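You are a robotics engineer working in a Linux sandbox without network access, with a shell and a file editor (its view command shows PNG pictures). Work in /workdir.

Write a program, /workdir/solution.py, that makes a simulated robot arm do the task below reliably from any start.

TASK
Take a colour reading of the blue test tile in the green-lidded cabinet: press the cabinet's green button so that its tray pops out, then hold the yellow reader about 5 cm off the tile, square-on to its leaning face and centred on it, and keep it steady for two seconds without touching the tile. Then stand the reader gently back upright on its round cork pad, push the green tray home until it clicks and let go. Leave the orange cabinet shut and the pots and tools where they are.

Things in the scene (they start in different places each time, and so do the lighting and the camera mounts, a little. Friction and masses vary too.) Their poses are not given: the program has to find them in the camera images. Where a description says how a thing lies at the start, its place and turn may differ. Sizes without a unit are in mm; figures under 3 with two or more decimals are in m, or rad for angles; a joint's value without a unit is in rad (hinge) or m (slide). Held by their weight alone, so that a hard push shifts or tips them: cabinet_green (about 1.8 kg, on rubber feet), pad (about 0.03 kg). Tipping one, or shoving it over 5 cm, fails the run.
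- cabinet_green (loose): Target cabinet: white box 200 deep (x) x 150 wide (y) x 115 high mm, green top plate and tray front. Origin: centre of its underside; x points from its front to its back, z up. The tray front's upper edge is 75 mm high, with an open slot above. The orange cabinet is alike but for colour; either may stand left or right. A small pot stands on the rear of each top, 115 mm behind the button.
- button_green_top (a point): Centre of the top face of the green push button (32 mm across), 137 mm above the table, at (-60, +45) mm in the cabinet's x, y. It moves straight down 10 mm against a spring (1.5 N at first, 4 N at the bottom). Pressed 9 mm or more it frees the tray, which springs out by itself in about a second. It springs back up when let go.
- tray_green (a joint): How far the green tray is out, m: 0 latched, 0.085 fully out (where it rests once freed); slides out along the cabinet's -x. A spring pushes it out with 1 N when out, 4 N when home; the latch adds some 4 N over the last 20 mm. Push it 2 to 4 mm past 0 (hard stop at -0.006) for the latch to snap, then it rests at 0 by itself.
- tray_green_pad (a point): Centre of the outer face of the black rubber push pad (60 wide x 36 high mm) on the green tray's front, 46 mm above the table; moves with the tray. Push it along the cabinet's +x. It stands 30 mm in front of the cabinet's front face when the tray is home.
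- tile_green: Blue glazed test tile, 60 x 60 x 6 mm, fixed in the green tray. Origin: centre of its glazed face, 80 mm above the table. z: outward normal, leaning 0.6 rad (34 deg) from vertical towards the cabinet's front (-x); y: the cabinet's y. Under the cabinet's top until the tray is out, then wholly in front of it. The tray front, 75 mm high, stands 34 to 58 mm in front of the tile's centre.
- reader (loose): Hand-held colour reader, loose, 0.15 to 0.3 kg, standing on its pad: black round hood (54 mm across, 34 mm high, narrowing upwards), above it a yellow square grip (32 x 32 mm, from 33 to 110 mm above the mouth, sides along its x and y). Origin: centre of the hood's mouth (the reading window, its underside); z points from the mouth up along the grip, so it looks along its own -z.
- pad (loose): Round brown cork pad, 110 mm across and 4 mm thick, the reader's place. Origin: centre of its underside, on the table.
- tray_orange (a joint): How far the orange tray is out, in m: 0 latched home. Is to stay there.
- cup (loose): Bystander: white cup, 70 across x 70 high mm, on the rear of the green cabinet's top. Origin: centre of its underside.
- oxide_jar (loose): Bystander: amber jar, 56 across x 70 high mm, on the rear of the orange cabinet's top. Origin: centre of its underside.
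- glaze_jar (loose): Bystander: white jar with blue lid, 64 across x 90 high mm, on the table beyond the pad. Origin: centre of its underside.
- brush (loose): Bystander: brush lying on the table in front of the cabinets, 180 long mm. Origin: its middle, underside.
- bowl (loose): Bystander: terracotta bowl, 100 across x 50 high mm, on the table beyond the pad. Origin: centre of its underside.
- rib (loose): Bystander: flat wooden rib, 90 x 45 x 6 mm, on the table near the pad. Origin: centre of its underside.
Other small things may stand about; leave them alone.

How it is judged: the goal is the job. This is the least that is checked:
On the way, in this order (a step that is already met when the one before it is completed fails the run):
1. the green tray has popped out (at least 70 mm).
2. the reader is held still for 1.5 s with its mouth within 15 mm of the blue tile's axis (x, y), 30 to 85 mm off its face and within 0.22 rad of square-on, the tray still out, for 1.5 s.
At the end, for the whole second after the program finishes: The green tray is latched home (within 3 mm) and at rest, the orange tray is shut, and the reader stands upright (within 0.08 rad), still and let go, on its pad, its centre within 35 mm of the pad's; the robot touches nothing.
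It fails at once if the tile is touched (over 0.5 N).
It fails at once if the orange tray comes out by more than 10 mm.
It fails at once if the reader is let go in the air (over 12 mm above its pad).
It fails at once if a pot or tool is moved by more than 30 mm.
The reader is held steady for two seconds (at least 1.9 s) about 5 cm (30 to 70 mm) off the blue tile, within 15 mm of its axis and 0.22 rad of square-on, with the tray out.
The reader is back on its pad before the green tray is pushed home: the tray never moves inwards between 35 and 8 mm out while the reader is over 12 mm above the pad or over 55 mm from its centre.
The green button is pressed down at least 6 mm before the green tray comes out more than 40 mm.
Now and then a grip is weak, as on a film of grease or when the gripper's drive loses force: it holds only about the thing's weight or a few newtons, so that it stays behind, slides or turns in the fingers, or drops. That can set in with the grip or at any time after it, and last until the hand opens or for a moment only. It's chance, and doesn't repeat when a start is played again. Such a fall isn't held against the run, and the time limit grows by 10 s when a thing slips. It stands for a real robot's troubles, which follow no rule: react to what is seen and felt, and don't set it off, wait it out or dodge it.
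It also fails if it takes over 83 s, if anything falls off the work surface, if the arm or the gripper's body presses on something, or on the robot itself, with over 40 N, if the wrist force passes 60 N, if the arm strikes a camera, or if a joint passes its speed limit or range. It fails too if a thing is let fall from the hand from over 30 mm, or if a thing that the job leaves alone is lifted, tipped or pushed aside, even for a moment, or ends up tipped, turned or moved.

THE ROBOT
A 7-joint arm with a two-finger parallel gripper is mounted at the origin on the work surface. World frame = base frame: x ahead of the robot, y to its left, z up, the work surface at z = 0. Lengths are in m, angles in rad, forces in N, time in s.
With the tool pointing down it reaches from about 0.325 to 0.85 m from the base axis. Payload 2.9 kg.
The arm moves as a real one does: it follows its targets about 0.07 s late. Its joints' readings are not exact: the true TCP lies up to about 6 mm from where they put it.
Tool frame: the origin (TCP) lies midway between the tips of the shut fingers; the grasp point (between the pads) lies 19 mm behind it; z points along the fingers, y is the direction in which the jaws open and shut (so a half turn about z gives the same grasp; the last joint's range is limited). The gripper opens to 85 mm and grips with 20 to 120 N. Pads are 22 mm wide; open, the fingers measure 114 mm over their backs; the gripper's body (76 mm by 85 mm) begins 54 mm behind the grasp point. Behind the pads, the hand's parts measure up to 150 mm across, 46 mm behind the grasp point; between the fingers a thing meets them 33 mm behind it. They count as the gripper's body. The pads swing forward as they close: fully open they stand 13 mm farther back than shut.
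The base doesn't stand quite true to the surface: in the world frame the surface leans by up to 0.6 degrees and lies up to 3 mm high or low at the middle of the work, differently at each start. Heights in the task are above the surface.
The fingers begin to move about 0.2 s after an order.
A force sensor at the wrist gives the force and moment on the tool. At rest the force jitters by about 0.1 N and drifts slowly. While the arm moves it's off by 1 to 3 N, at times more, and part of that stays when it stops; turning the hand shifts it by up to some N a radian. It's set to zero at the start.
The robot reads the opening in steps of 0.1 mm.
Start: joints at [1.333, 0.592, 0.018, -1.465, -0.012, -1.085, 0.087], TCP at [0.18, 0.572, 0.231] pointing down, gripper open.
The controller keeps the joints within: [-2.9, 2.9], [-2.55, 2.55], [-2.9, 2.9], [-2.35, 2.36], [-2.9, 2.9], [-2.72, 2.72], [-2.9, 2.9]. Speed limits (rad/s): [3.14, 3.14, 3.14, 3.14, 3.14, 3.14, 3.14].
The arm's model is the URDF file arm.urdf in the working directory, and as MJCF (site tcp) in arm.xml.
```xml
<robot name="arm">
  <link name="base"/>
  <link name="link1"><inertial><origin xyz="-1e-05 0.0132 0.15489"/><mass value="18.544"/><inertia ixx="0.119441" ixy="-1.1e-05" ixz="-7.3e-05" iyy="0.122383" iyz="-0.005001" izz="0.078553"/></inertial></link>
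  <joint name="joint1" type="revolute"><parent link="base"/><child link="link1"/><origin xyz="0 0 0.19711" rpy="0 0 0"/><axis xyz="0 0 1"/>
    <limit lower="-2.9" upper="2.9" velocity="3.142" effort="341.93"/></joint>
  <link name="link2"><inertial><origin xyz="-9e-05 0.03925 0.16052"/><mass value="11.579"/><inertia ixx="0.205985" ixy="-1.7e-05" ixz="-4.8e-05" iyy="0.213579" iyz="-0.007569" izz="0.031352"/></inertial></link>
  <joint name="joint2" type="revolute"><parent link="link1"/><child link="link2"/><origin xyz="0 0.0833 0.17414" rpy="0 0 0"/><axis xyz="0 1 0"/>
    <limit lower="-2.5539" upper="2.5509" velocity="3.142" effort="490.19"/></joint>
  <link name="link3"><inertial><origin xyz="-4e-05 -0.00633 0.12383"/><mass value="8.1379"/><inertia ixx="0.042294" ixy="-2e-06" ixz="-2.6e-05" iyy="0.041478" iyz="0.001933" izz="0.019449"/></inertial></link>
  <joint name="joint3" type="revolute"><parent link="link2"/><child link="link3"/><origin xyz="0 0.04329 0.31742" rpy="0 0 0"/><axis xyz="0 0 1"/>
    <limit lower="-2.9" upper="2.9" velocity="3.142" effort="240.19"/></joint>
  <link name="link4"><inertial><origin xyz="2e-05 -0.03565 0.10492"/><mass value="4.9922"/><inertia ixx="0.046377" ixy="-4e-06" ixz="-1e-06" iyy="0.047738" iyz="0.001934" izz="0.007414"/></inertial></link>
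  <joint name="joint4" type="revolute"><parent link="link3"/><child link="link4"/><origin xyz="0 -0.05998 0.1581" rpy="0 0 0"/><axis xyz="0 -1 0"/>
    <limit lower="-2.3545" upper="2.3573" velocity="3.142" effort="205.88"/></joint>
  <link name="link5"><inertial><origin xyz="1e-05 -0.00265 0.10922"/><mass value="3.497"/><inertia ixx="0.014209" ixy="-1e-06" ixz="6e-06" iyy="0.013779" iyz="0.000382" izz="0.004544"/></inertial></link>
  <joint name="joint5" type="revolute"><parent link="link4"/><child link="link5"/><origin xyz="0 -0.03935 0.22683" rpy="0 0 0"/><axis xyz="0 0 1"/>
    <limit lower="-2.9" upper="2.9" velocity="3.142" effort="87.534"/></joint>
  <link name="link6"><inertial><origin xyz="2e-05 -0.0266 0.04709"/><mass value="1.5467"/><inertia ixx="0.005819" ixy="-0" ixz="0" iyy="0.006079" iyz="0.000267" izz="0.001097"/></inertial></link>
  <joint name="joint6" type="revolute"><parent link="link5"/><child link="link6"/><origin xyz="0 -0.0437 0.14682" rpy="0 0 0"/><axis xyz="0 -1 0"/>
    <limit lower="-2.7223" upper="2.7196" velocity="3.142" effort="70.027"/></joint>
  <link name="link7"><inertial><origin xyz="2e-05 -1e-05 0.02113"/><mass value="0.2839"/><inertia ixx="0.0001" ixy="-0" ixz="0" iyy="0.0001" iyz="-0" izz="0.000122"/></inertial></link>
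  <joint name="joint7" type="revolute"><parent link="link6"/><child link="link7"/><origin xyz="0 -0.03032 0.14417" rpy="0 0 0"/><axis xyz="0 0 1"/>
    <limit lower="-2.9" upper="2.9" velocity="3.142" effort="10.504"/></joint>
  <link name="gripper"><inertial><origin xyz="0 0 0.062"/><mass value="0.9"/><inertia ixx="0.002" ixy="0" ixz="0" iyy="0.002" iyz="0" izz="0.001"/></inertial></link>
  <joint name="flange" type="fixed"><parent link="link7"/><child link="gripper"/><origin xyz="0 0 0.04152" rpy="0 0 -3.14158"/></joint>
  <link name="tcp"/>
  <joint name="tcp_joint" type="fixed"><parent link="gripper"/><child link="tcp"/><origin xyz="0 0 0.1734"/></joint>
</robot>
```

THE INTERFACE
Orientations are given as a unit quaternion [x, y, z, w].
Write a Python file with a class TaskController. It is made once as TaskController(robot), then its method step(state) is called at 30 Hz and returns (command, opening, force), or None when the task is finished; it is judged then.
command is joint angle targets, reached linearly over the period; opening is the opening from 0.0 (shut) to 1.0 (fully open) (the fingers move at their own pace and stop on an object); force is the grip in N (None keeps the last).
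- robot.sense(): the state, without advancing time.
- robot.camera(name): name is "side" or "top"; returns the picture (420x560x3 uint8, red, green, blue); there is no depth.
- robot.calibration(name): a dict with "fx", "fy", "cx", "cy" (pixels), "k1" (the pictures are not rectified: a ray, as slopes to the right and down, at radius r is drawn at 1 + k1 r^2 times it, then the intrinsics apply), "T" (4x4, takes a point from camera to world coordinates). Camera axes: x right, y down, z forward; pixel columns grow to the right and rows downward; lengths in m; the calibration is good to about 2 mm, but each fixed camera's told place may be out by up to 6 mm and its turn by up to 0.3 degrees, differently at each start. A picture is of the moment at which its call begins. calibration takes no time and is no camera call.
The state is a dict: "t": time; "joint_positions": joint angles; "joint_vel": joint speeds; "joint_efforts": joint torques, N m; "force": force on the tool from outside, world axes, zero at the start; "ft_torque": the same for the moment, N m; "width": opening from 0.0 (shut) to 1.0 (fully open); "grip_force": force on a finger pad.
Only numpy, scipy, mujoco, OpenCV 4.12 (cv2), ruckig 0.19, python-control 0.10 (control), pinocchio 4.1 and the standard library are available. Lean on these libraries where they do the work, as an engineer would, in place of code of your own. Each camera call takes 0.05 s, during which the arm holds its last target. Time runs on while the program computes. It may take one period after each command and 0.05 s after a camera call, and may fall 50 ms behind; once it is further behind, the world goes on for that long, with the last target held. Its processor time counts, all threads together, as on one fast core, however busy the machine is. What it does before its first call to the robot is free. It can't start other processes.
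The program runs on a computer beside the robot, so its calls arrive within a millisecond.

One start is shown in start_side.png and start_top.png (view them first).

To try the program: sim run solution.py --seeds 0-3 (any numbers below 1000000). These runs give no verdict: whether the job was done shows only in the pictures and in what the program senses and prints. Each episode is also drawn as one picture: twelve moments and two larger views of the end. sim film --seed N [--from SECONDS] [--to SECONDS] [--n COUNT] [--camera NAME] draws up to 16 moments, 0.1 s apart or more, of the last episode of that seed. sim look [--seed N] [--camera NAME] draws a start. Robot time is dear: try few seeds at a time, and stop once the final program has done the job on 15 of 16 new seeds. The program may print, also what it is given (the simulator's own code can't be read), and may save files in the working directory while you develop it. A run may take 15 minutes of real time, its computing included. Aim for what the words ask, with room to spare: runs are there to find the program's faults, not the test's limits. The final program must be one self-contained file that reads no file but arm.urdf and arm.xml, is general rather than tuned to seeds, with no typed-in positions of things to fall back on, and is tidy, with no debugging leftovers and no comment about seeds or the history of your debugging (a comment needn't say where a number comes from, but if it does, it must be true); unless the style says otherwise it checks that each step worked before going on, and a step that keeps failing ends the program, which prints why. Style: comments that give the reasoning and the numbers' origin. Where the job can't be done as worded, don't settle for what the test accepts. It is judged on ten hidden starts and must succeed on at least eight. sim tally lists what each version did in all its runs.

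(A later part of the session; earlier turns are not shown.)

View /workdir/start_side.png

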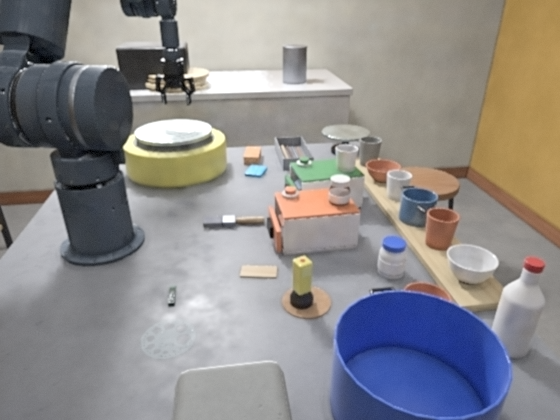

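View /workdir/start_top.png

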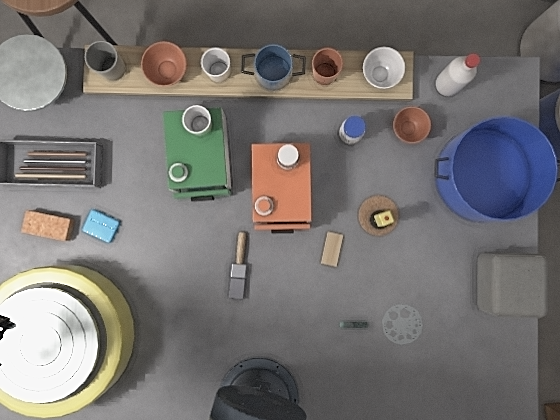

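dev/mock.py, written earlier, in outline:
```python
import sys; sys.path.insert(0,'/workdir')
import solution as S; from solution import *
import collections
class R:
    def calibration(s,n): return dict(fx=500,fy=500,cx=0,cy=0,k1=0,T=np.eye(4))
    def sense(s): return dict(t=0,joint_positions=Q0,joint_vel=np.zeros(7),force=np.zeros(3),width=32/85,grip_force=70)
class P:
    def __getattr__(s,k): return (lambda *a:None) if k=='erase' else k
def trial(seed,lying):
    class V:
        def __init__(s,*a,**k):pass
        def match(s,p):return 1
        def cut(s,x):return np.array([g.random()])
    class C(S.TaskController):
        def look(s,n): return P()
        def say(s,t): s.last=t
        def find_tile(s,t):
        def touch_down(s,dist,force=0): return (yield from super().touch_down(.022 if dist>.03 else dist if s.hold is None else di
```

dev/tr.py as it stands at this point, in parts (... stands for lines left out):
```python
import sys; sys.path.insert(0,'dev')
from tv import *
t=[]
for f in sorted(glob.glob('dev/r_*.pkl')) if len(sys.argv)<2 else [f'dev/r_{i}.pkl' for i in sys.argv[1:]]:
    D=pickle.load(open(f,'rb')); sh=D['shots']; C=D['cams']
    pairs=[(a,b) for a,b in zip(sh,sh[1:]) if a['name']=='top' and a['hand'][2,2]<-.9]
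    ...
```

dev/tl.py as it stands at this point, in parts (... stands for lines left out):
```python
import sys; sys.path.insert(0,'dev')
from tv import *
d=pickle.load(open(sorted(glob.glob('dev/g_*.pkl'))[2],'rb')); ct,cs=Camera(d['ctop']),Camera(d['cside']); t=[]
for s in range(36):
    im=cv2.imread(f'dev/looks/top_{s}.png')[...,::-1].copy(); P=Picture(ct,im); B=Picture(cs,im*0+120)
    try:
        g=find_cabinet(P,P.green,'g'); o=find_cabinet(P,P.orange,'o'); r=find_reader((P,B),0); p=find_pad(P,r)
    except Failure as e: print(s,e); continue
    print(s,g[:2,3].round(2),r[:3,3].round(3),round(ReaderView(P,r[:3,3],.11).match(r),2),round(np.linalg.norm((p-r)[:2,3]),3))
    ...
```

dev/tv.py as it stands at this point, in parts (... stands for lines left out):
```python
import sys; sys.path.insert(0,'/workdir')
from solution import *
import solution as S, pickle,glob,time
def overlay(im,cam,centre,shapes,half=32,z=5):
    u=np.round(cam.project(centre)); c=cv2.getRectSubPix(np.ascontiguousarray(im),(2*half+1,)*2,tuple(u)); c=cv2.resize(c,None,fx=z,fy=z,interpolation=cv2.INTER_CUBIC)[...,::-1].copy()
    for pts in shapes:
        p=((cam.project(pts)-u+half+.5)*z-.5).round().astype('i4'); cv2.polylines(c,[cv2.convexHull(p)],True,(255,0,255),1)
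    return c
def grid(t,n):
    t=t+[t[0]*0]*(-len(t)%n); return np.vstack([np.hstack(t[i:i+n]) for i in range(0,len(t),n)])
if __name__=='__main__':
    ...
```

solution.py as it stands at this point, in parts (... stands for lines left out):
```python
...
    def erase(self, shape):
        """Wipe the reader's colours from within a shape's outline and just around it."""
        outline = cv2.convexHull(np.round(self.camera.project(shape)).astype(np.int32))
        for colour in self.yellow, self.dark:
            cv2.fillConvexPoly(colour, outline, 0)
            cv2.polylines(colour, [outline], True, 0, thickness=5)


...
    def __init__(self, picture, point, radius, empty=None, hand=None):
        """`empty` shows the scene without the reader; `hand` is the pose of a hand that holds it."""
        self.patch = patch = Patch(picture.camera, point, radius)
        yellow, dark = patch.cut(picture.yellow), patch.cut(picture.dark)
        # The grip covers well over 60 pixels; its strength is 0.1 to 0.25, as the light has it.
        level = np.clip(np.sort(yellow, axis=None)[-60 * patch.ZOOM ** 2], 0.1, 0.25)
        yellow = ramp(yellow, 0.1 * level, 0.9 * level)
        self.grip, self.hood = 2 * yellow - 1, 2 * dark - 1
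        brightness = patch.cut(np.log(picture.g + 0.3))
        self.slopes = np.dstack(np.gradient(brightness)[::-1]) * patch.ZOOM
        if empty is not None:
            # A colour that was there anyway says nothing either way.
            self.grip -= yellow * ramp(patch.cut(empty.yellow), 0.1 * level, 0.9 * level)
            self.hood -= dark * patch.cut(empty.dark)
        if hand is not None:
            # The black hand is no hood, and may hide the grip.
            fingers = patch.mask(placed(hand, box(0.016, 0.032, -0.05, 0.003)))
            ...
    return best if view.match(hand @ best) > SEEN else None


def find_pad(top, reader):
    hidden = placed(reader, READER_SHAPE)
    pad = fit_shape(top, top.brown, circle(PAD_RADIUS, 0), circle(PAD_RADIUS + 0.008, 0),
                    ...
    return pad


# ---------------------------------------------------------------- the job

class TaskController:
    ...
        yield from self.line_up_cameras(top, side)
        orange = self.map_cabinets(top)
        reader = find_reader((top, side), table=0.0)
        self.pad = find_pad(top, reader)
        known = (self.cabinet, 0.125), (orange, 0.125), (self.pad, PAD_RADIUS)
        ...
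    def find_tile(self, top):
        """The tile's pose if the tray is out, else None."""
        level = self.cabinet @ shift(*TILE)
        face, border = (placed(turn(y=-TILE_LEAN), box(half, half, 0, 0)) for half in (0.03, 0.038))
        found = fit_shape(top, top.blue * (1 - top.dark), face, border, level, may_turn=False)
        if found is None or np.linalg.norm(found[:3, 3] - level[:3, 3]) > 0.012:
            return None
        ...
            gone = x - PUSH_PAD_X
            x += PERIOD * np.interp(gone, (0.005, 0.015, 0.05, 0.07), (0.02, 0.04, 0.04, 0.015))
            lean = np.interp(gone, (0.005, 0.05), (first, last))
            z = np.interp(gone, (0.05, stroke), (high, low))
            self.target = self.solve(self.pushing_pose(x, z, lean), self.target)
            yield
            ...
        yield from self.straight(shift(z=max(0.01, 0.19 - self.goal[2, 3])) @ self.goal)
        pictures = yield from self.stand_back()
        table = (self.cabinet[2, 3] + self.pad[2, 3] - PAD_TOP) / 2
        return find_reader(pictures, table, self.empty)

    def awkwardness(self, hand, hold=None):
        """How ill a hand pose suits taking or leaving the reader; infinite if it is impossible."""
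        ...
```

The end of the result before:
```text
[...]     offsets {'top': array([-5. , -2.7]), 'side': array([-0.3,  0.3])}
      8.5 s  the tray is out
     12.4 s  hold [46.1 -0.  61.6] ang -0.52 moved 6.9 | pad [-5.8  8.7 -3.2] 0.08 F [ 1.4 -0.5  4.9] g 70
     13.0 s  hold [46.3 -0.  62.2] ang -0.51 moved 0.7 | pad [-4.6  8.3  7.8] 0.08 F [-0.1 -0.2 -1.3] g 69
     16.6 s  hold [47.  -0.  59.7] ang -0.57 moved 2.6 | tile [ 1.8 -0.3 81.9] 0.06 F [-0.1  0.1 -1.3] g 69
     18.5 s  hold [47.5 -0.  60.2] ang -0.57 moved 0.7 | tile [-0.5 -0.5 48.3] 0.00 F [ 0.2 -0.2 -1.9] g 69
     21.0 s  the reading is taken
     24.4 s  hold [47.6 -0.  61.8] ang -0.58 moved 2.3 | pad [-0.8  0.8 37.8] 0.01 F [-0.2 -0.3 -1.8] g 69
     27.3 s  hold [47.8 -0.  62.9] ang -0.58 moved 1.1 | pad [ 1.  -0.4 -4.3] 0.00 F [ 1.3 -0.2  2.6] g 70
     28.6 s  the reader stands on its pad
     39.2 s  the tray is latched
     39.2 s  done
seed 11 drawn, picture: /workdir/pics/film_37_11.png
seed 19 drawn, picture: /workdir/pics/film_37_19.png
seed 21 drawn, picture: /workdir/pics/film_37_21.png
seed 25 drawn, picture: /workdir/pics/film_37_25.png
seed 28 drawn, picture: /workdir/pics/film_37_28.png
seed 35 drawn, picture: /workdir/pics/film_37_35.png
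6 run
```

```bash
cd /workdir; python3 dev/th.py 39879 42277 41669 42670 42115 44272
```

View /workdir/dev/z.png

View /workdir/dev/z1.png

```text
39879 cabinet moved [ 1.7 -0.7] cab [ 0.5443  0.1541 -0.0066] tile-nominal [0.0023 0.0004 0.    ] pad [ 0.3903 -0.3692  0.0033]
42277 cabinet moved [0.1 0. ] cab [ 0.5556 -0.0199 -0.0025] tile-nominal [ 0.0031 -0.0005  0.    ] pad [ 0.3852 -0.3027  0.0042]
41669 cabinet moved [0.3 0.1] cab [ 0.6414  0.1615 -0.0043] tile-nominal [0.0036 0.0007 0.    ] pad [ 0.5173 -0.3885  0.0061]
42670 cabinet moved [-0.7  0. ] cab [ 0.5752 -0.1741 -0.0028] tile-nominal [-0.0004 -0.0016  0.    ] pad [ 0.428  -0.414   0.0052]
42115 cabinet moved [-0.1  0.2] cab [6.278e-01 2.696e-01 1.000e-04] tile-nominal [0.0026 0.0012 0.    ] pad [ 0.4367 -0.3038  0.0108]
44272 cabinet moved [ 1.4 -0.3] cab [ 0.6414  0.274  -0.0045] tile-nominal [0.001  0.0019 0.    ] pad [ 0.4113 -0.24    0.0089]
```

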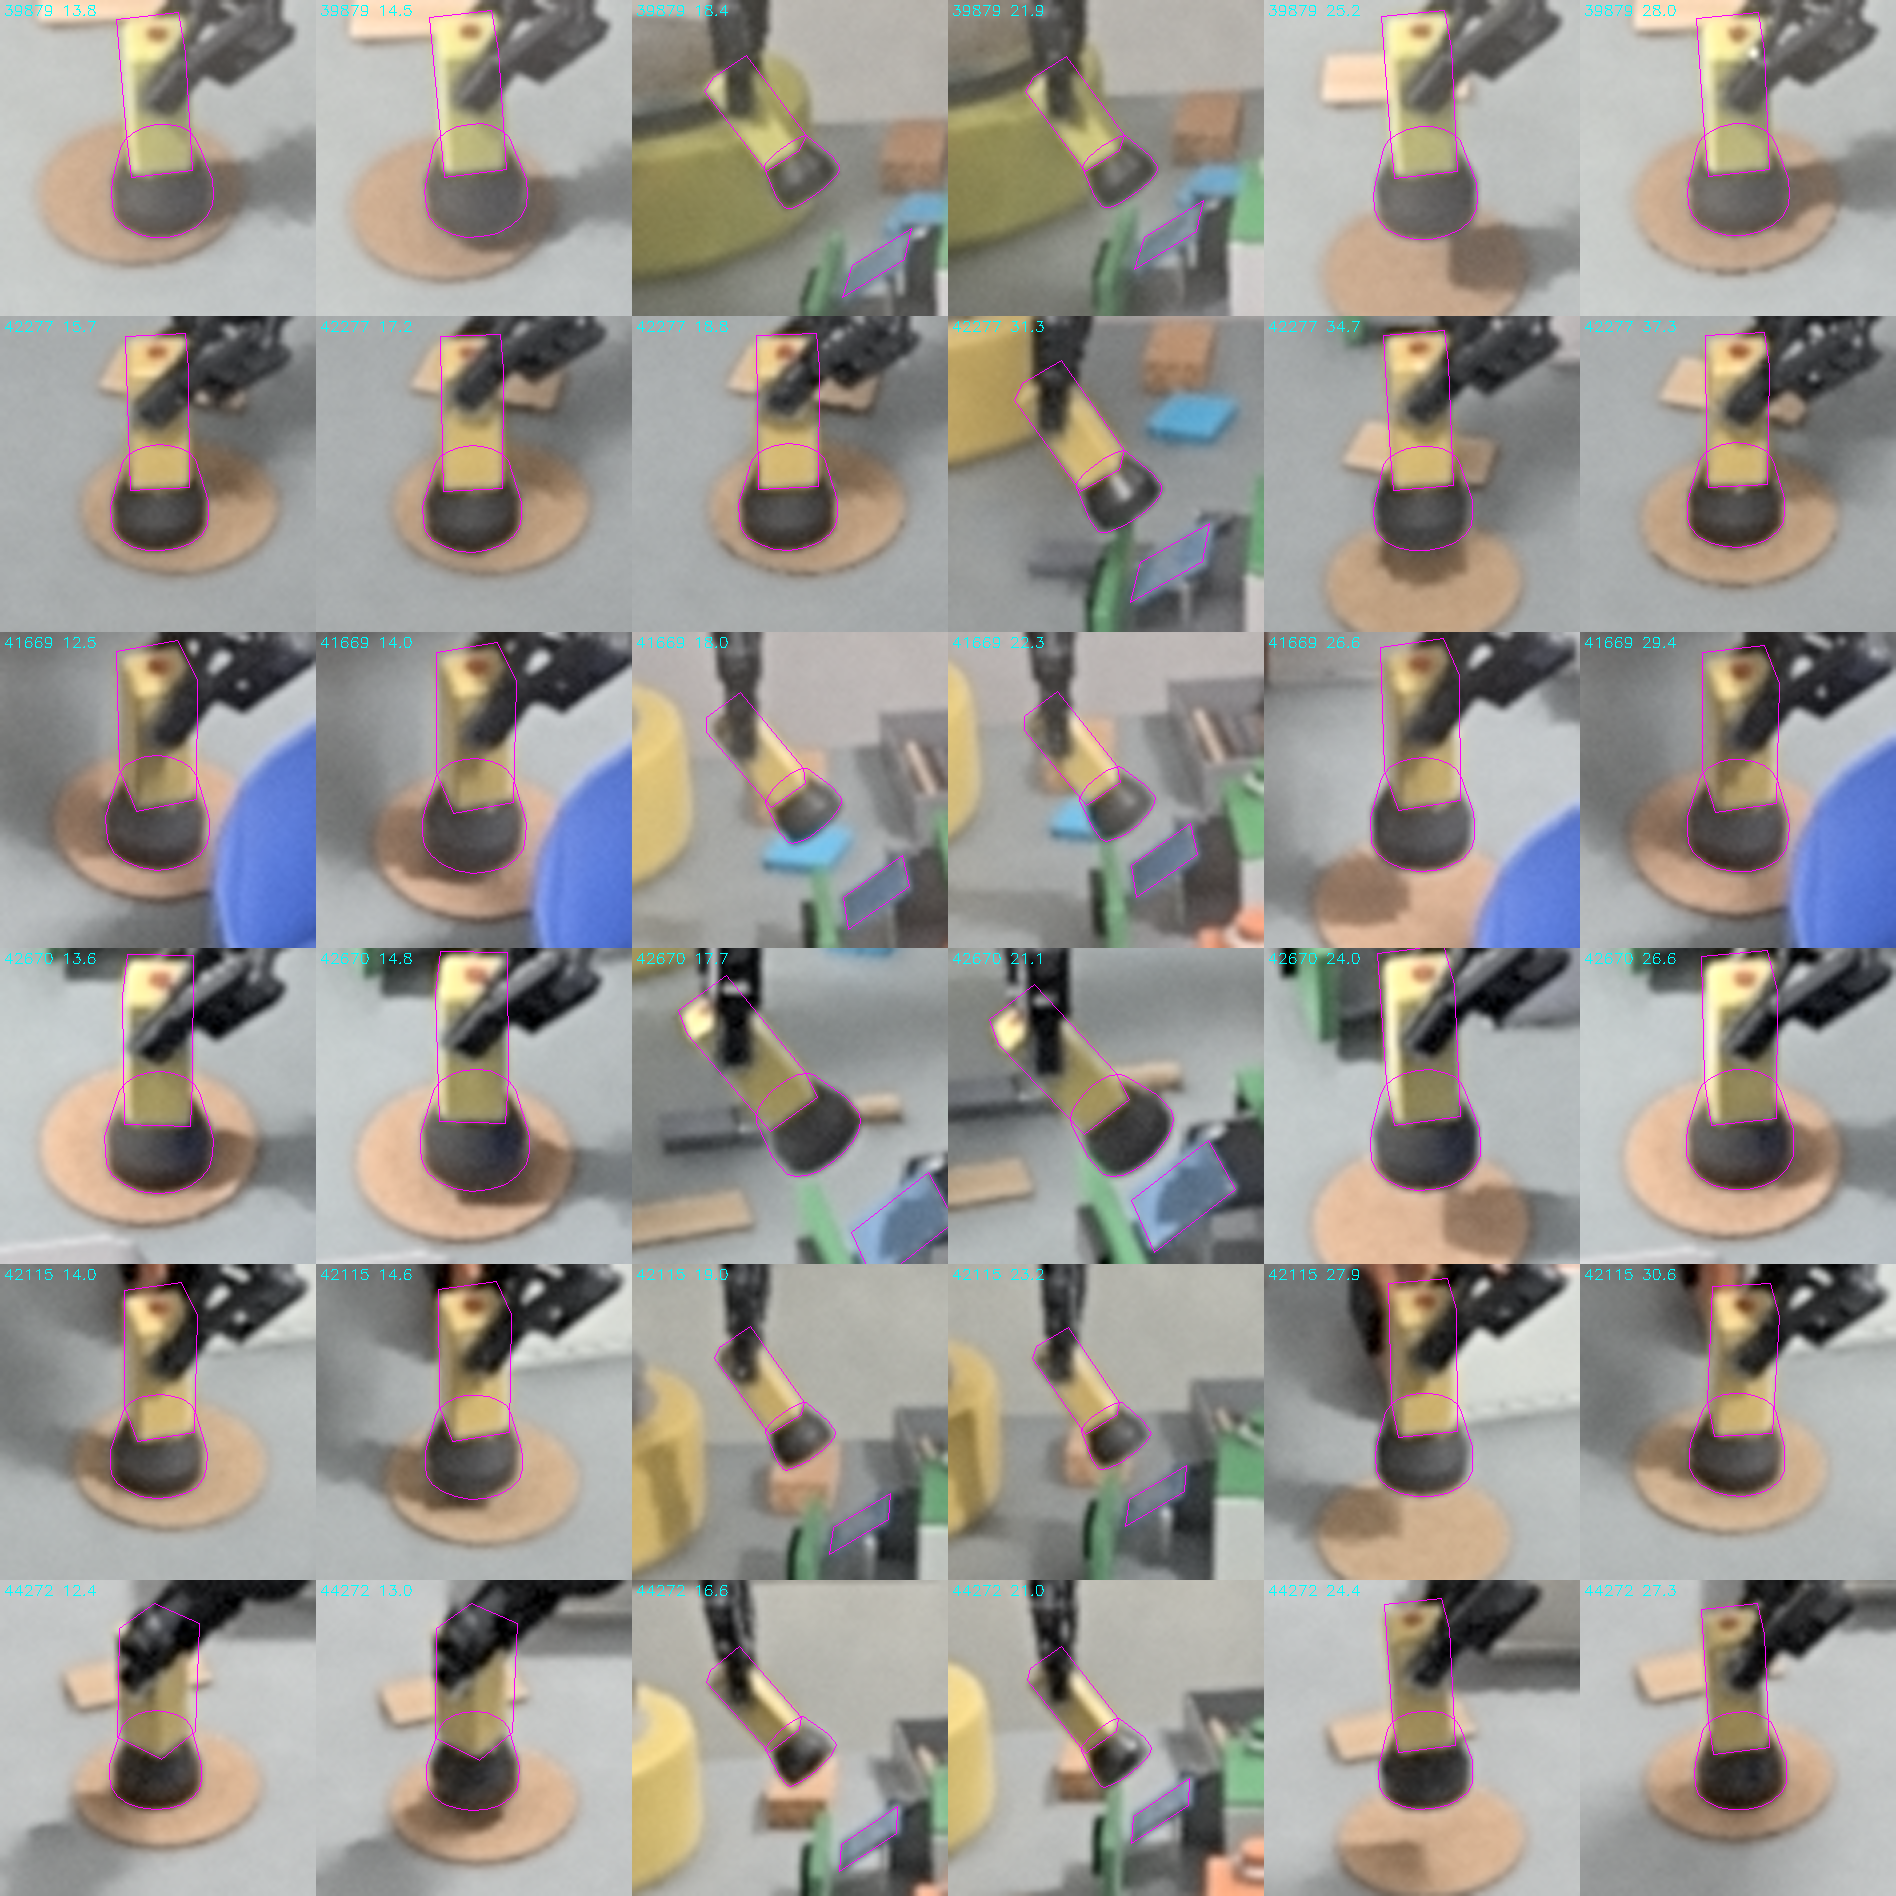

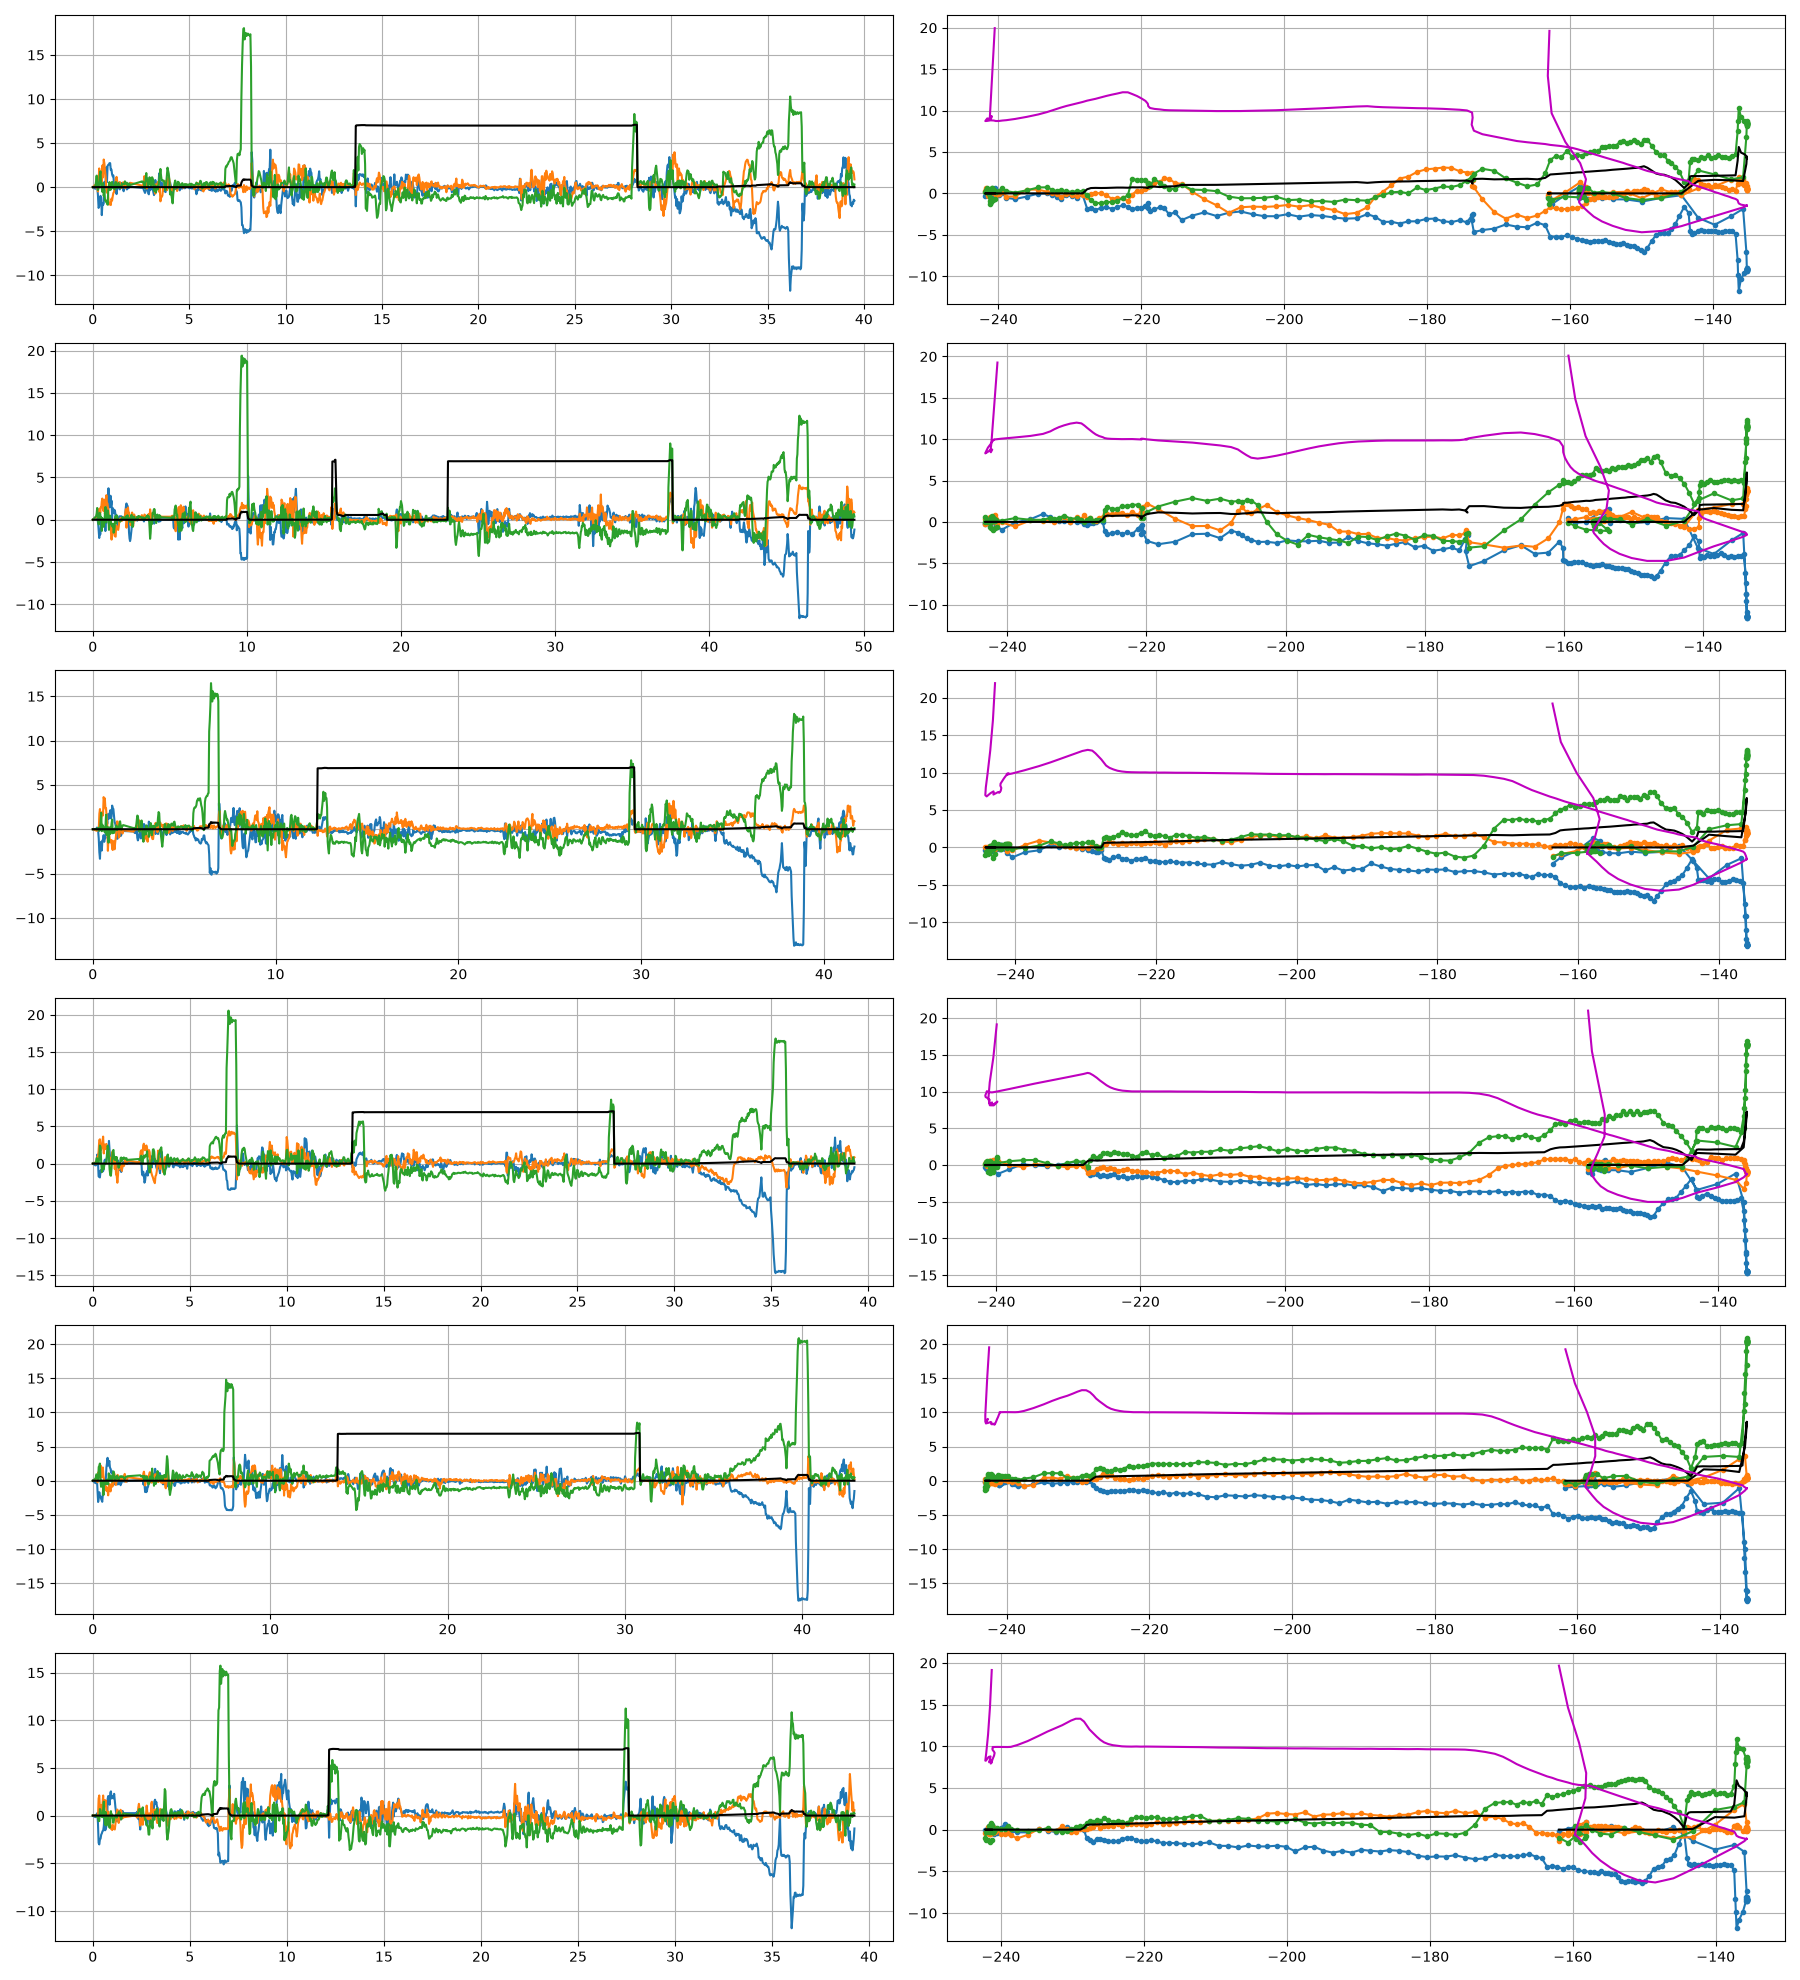

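```bash
cd /workdir; cat > dev/tm.py <<'E'
import sys; sys.path.insert(0,'dev')
from tv import *; import mock
c=TaskController(mock.R())
for f in sorted(glob.glob('dev/r_*.pkl')):
    D=pickle.load(open(f,'rb')); k=[j for j,s in enumerate(D['shots']) if 'after' in s]; E=Picture(D['cams']['side'],D['shots'][k[0]-1]['im']); o=[]
    E.erase(placed(D['shots'][k[0]]['hand']@D['shots'][k[0]]['hold'],READER_SHAPE))
    for j in k[:4]+k[-3:]:
        sh=D['shots'][j]; P=Picture(sh['cam'],sh['im']); h=find_hold(P,E,sh['hand'],sh['hold'])
        if h is None: o.append('none'); continue
        r=sh['hand']@h
        o.append('%.2f/%.0f'%(ReaderView(P,placed(r,(0,0,.04)),.1,E,sh['hand']).match(r),1e3*np.linalg.norm((h-sh['after'])[:3,3])))
    c.cabinet=D['cab']; t=c.find_tile(Picture(D['cams']['top'],D['shots'][k[0]-2]['im']))
    print(f,*o,(((inv(D['cab'])@t)[:3,3]-TILE)*1e3).round(1), c.find_tile(Picture(D['cams']['top'],D['shots'][0]['im'])))
E
python3 dev/tm.py; python3 - <<'E'
s=open('/workdir/solution.py').read()
def rep(a,b):
    global s
    assert s.count(a)==1,a
    s=s.replace(a,b)
rep('''        yellow, dark = patch.cut(picture.yellow), patch.cut(picture.dark)
        # The grip covers well over 60 pixels; its strength is 0.1 to 0.25, as the light has it.
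        level = np.clip(np.sort(yellow, axis=None)[-60 * patch.ZOOM ** 2], 0.1, 0.25)
        yellow = ramp(yellow, 0.1 * level, 0.9 * level)
''','''        # Grip and hood each cover over 60 pixels, so the 60 most extreme show how yellow and how
        # black they are in this light. Glare can lift black to half the table's brightness.
        rank = 60 * patch.ZOOM ** 2
        full = np.clip(np.sort(patch.cut(picture.yellow), axis=None)[-rank], 0.1, 0.25)
        black = np.clip(np.sort(patch.cut(picture.light), axis=None)[rank], 0.25, 0.5)

        def colours(source):
            return (ramp(patch.cut(source.yellow), 0.1 * full, 0.9 * full),
                    1 - ramp(patch.cut(source.light), black + 0.1, black + 0.42))

        yellow, dark = colours(picture)
''')
rep('''            self.grip -= yellow * ramp(patch.cut(empty.yellow), 0.1 * level, 0.9 * level)
            self.hood -= dark * patch.cut(empty.dark)
''','''            was_yellow, was_dark = colours(empty)
            self.grip -= yellow * was_yellow
            self.hood -= dark * was_dark
''')
rep('''        for colour in self.yellow, self.dark:
            cv2.fillConvexPoly(colour, outline, 0)
            cv2.polylines(colour, [outline], True, 0, thickness=5)''','''        for values, grey in (self.yellow, 0), (self.light, 1):
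            cv2.fillConvexPoly(values, outline, grey)
            cv2.polylines(values, [outline], True, grey, thickness=5)''')
rep('''        face, border = (placed(turn(y=-TILE_LEAN), box(half, half, 0, 0)) for half in (0.03, 0.038))
        found = fit_shape(top, top.blue * (1 - top.dark), face, border''','''        slab, border = (placed(turn(y=-TILE_LEAN), box(half, half, -0.006, 0)) for half in (0.03, 0.038))
        found = fit_shape(top, top.blue * (1 - top.dark), slab, border''')
rep("(0.05, stroke)","(0.04, stroke)")
a=s.index('def find_pad'); b=s.index('# ---------------------------------------------------------------- the job')
s=s[:a]+'''def find_pad(top, guess, reader):
    pad = fit_shape(top, top.brown, circle(PAD_RADIUS, 0), circle(PAD_RADIUS + 0.008, 0), guess,
                    may_turn=False, hidden=placed(reader, READER_SHAPE))
    if pad is None:
        raise Failure("the cork pad is not in the top picture")
    return pad


'''+s[b:]
rep("find_pad(top, reader)","find_pad(top, shift(*reader[:3, 3]), reader)")
rep('''        return find_reader(pictures, table, self.empty)
''','''        reader = find_reader(pictures, table, self.empty)
        self.pad = find_pad(pictures[0], self.pad, reader)      # a fall may have nudged it
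        return reader
''')
open('/workdir/solution.py','w').write(s)
E
echo; python3 dev/tm.py; sed -i 's/find_pad(P,r)/find_pad(P,shift(*r[:3,3]),r)/' dev/tl.py; python3 - <<'E'
s=open('/workdir/dev/tl.py').read()
s=s.replace("for s in range(36):","""import solution as S
_i=S.ReaderView.__init__
def init(self,p,*a,**k):
    _i(self,p,*a,**k)
    if p.camera is cs: self.grip*=0; self.hood*=0
S.ReaderView.__init__=init
for s in range(36):""")
open('/workdir/dev/tl.py','w').write(s)
E
python3 dev/tl.py | awk '{printf "%s | ",$0} NR%2==0{print ""}'
```

View /workdir/dev/z.png

```text
dev/r_38754.pkl 0.12/1 0.11/0 0.28/1 0.22/0 0.07/0 0.09/0 0.20/0 [0.8 1.2 0. ] None
dev/r_39879.pkl 0.05/0 0.03/0 -0.15/0 -0.15/0 -0.15/0 0.01/0 0.04/0 [2.3 0.4 0. ] None
dev/r_40645.pkl 0.26/0 0.26/1 0.32/17 0.23/1 0.09/0 0.25/1 0.26/0 [3.2 2.6 0. ] None
dev/r_40725.pkl 0.32/0 0.30/1 0.07/1 0.16/0 0.17/0 0.34/0 0.34/1 [2.4 1.1 0. ] None
dev/r_40752.pkl -0.03/1 0.01/1 0.01/0 -0.01/1 0.15/0 0.13/0 0.14/0 [1.8 1.1 0. ] None
dev/r_40789.pkl 0.13/0 0.14/0 0.16/0 0.19/0 0.18/0 0.40/0 0.42/0 [2.2 1.1 0. ] None
dev/r_41003.pkl 0.41/0 0.46/0 0.16/0 0.15/0 0.26/0 0.45/0 0.43/0 [1.1 0.4 0. ] None
dev/r_41542.pkl 0.28/3 0.14/4 0.12/3 0.12/2 0.12/0 0.24/1 0.27/2 [-0.1  0.6  0. ] None
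dev/r_41669.pkl 0.25/0 0.25/0 none -0.13/0 -0.13/0 0.12/0 0.22/0 [3.6 0.7 0. ] None
dev/r_42115.pkl 0.16/0 0.17/0 -0.13/0 -0.03/0 -0.06/0 0.09/0 0.17/0 [2.6 1.2 0. ] None
dev/r_42277.pkl 0.14/0 0.11/0 0.12/0 0.18/0 0.06/0 0.17/0 0.17/0 [ 3.1 -0.5  0. ] None
dev/r_42670.pkl 0.01/0 0.07/0 0.12/0 0.20/0 0.21/0 0.12/0 0.10/0 [-0.4 -1.6  0. ] None
dev/r_44272.pkl 0.25/0 0.28/0 -0.03/0 0.14/0 0.14/0 0.33/0 0.36/0 [1.  1.9 0. ] None
dev/r_44539.pkl 0.33/0 0.33/0 0.28/1 0.33/1 0.14/0 0.26/0 0.33/0 [-0.6 -1.   0. ] None

dev/r_38754.pkl 0.36/0 0.37/0 0.44/0 0.37/1 0.26/0 0.38/1 0.43/0 [0.5 1.7 0. ] None
dev/r_39879.pkl 0.52/0 0.51/1 0.22/0 0.17/1 0.16/0 0.48/0 0.53/1 [1.  0.1 0. ] None
dev/r_40645.pkl 0.28/0 0.28/1 0.35/17 0.25/0 0.13/0 0.26/1 0.28/1 [1.5 3.1 0. ] None
dev/r_40725.pkl 0.34/0 0.33/0 0.09/1 0.19/0 0.19/0 0.36/0 0.36/1 [0.9 1.1 0. ] None
dev/r_40752.pkl 0.17/1 0.24/1 0.22/0 0.18/0 0.43/0 0.33/1 0.34/0 [1.  2.8 0. ] None
dev/r_40789.pkl 0.16/0 0.18/0 0.19/1 0.21/0 0.21/0 0.42/0 0.45/0 [1.9 1.1 0. ] None
dev/r_41003.pkl 0.44/0 0.49/0 0.19/0 0.18/0 0.29/0 0.48/0 0.47/0 [0.3 0.5 0. ] None
dev/r_41542.pkl 0.30/2 0.21/4 0.18/3 0.18/2 0.19/0 0.26/1 0.29/1 [-1.4  1.9  0. ] None
dev/r_41669.pkl 0.28/0 0.30/0 0.11/2 0.24/1 0.24/0 0.22/0 0.26/0 [2.3 0.6 0. ] None
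dev/r_42115.pkl 0.18/0 0.21/0 -0.01/0 0.07/1 0.05/0 0.12/1 0.20/0 [1.2 1.7 0. ] None
dev/r_42277.pkl 0.24/0 0.21/0 0.19/0 0.28/0 0.20/0 0.23/0 0.24/0 [ 1.8 -0.8  0. ] None
dev/r_42670.pkl 0.04/0 0.10/0 0.15/0 0.23/0 0.24/0 0.15/0 0.14/0 [-1.2 -1.1  0. ] None
dev/r_44272.pkl 0.27/0 0.30/0 -0.02/0 0.16/0 0.16/0 0.35/0 0.38/0 [0.5 3.2 0. ] None
dev/r_44539.pkl 0.35/0 0.36/0 0.30/1 0.35/0 0.17/0 0.28/0 0.36/0 [-1.2 -0.   0. ] None
0 [0.6  0.32] [ 0.393 -0.257  0.004] 0.78 0.016 | 1 [0.67 0.03] [ 0.499 -0.289  0.003] 0.79 0.009 | 
2 [0.64 0.24] [ 0.474 -0.309  0.004] 0.76 0.003 | 3 [ 0.65 -0.06] [ 0.49  -0.304  0.003] 0.72 0.018 | 
4 [0.68 0.28] [ 0.51  -0.294  0.004] 0.72 0.013 | 5 [ 0.67 -0.03] [ 0.513 -0.29   0.004] 0.71 0.007 | 
6 [0.6  0.18] [ 0.375 -0.329  0.006] 0.58 0.011 | 7 [0.68 0.06] [ 0.524 -0.238  0.004] 0.71 0.01 | 
8 [0.68 0.23] [ 0.5   -0.349  0.003] 0.68 0.014 | 9 [0.61 0.07] [ 0.441 -0.262  0.002] 0.66 0.008 | 
10 [0.73 0.21] [ 0.523 -0.349  0.004] 0.76 0.01 | 11 [0.54 0.15] [ 0.393 -0.375  0.004] 0.67 0.014 | 
12 [ 0.68 -0.03] [ 0.557 -0.31   0.004] 0.7 0.01 | 13 [0.69 0.06] [ 0.485 -0.211  0.003] 0.79 0.009 | 
14 [0.66 0.02] [ 0.481 -0.2    0.002] 0.76 0.009 | 15 [0.67 0.14] [ 0.431 -0.424  0.004] 0.62 0.011 | 
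16 [0.57 0.04] [ 0.362 -0.228  0.005] 0.75 0.012 | 17 [0.64 0.17] [ 0.422 -0.425  0.006] 0.65 0.009 | 
18 [ 0.66 -0.15] [ 0.454 -0.413  0.004] 0.66 0.01 | 19 [0.55 0.  ] [ 0.366 -0.286  0.003] 0.6 0.015 | 
20 [ 0.64 -0.16] [ 0.408 -0.422  0.004] 0.68 0.002 | 21 [0.63 0.31] [ 0.402 -0.205  0.004] 0.73 0.003 | 
22 [0.62 0.04] [ 0.389 -0.309  0.005] 0.7 0.009 | 23 [0.69 0.15] [ 0.487 -0.384  0.005] 0.73 0.012 | 
24 [ 0.68 -0.12] [ 0.469 -0.417  0.003] 0.75 0.004 | 25 [0.66 0.17] [ 0.532 -0.384  0.003] 0.65 0.009 | 
26 [0.65 0.28] [ 0.481 -0.26   0.004] 0.66 0.012 | 27 [ 0.64 -0.11] [ 0.412 -0.363  0.003] 0.73 0.008 | 
28 [0.62 0.26] [ 0.405 -0.306  0.005] 0.58 0.009 | 29 [0.55 0.23] [ 0.394 -0.396  0.004] 0.75 0.011 | 
30 [0.61 0.17] [ 0.466 -0.392  0.004] 0.6 0.009 | 31 [0.58 0.06] [ 0.374 -0.236  0.004] 0.72 0.01 | 
32 [0.71 0.12] [ 0.487 -0.253  0.004] 0.82 0.009 | 33 [ 0.66 -0.15] [ 0.403 -0.421  0.005] 0.65 0.012 | 
34 [0.58 0.16] [ 0.359 -0.432  0.003] 0.63 0.012 | 35 [ 0.57 -0.17] [ 0.427 -0.424  0.003] 0.5 0.011 |
```

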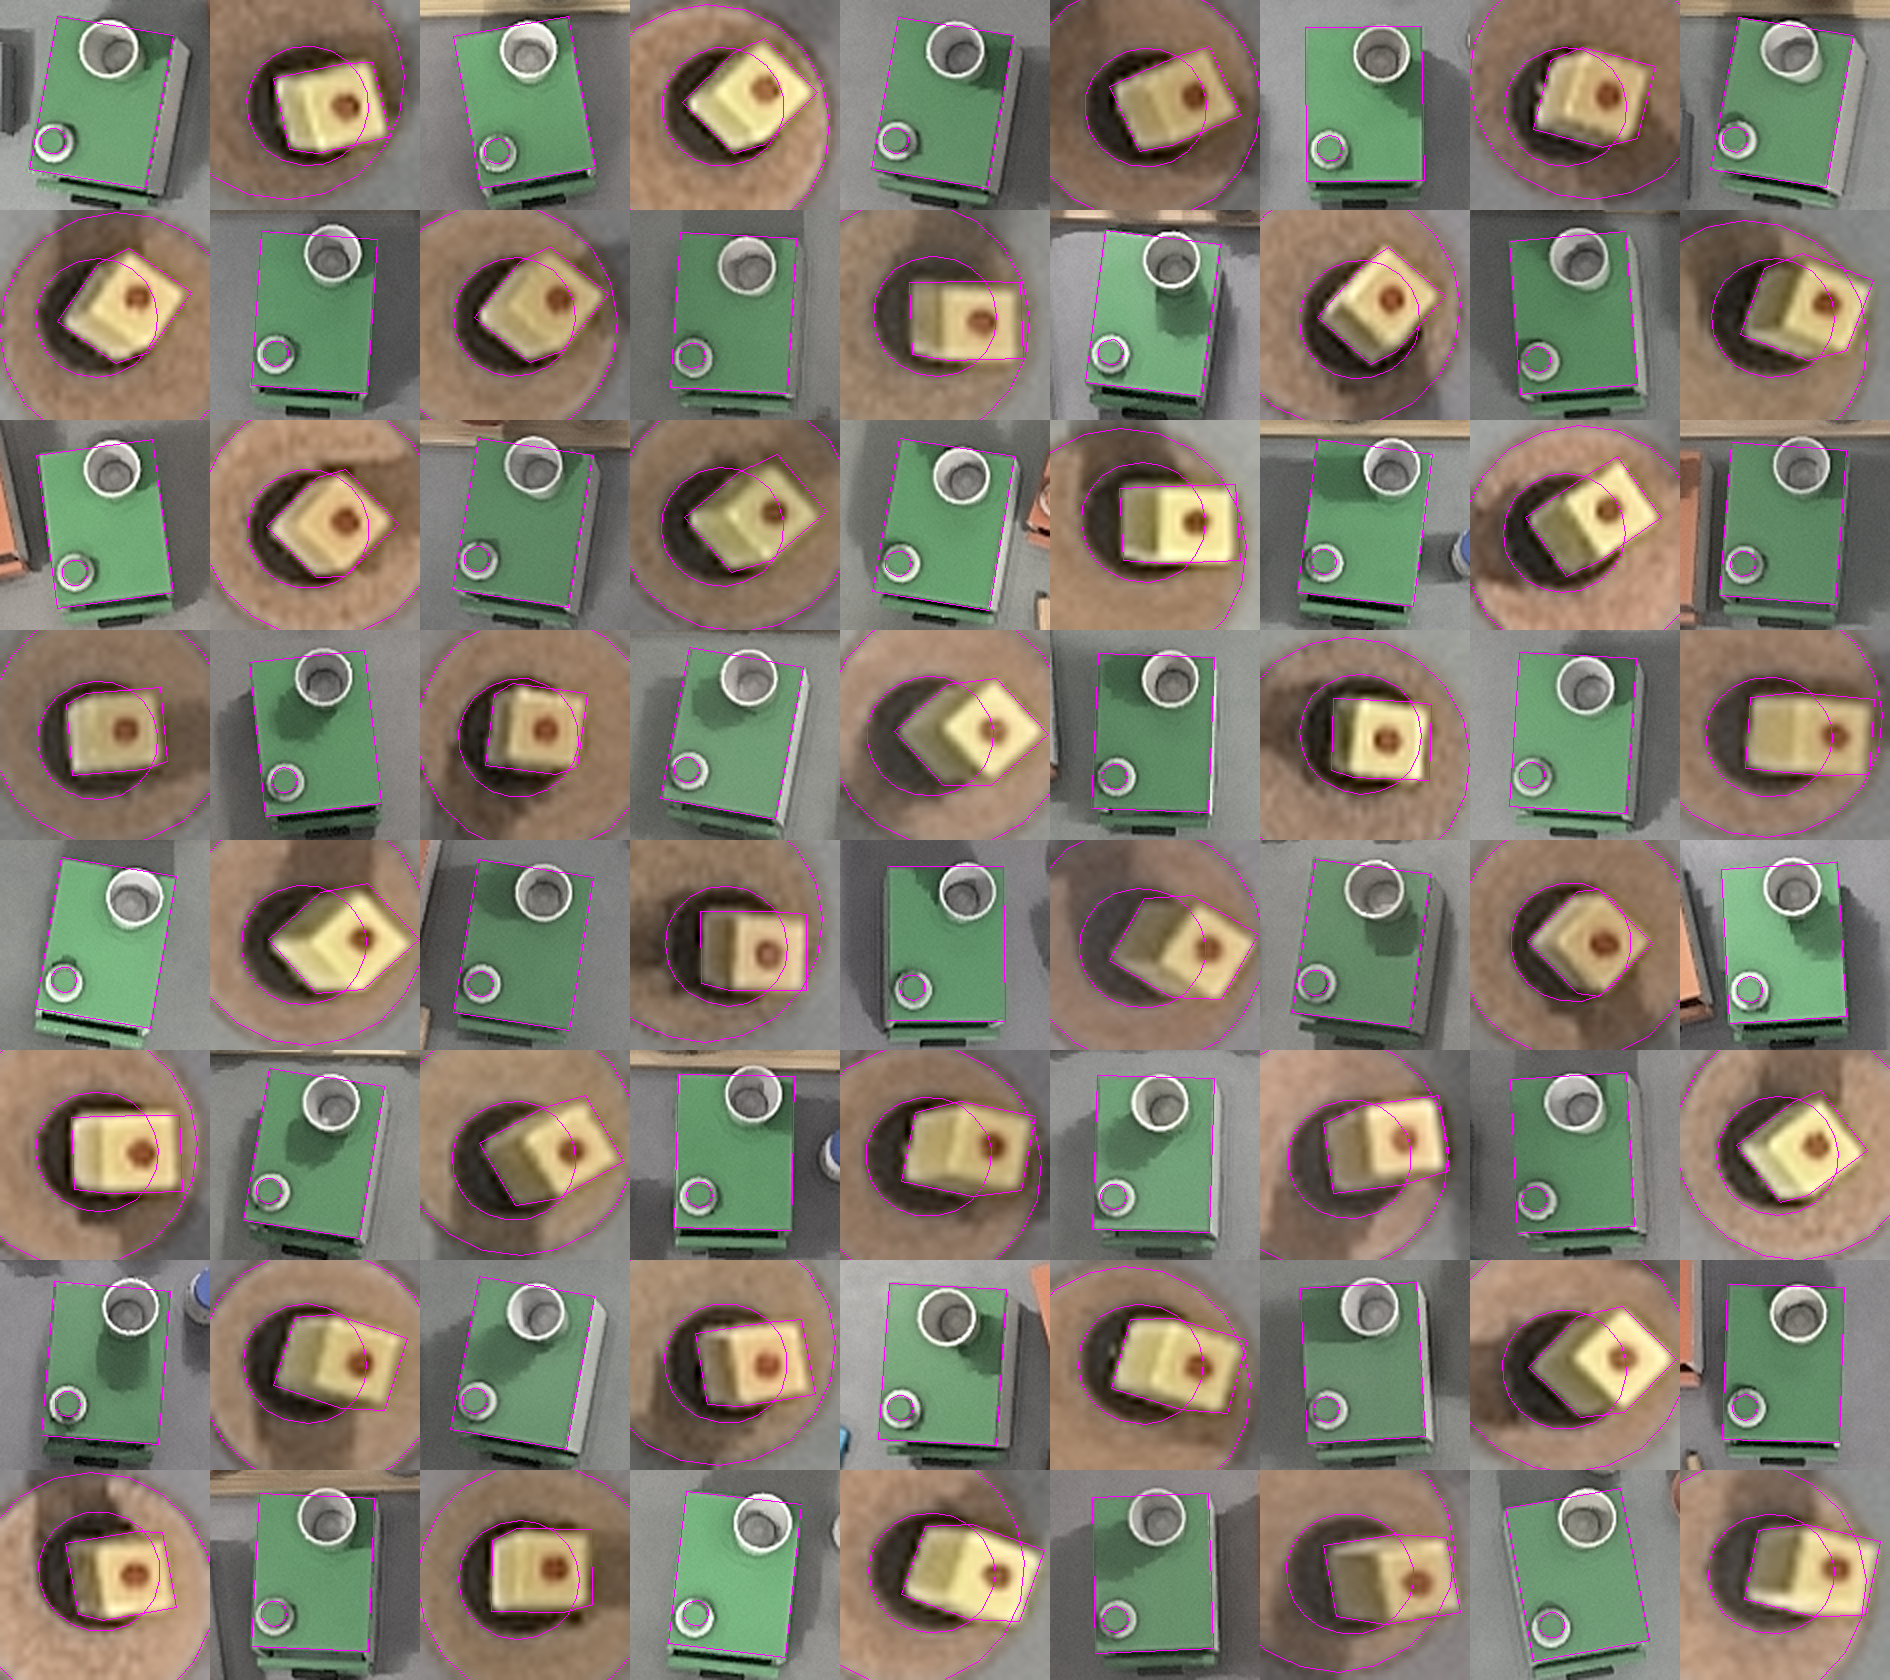

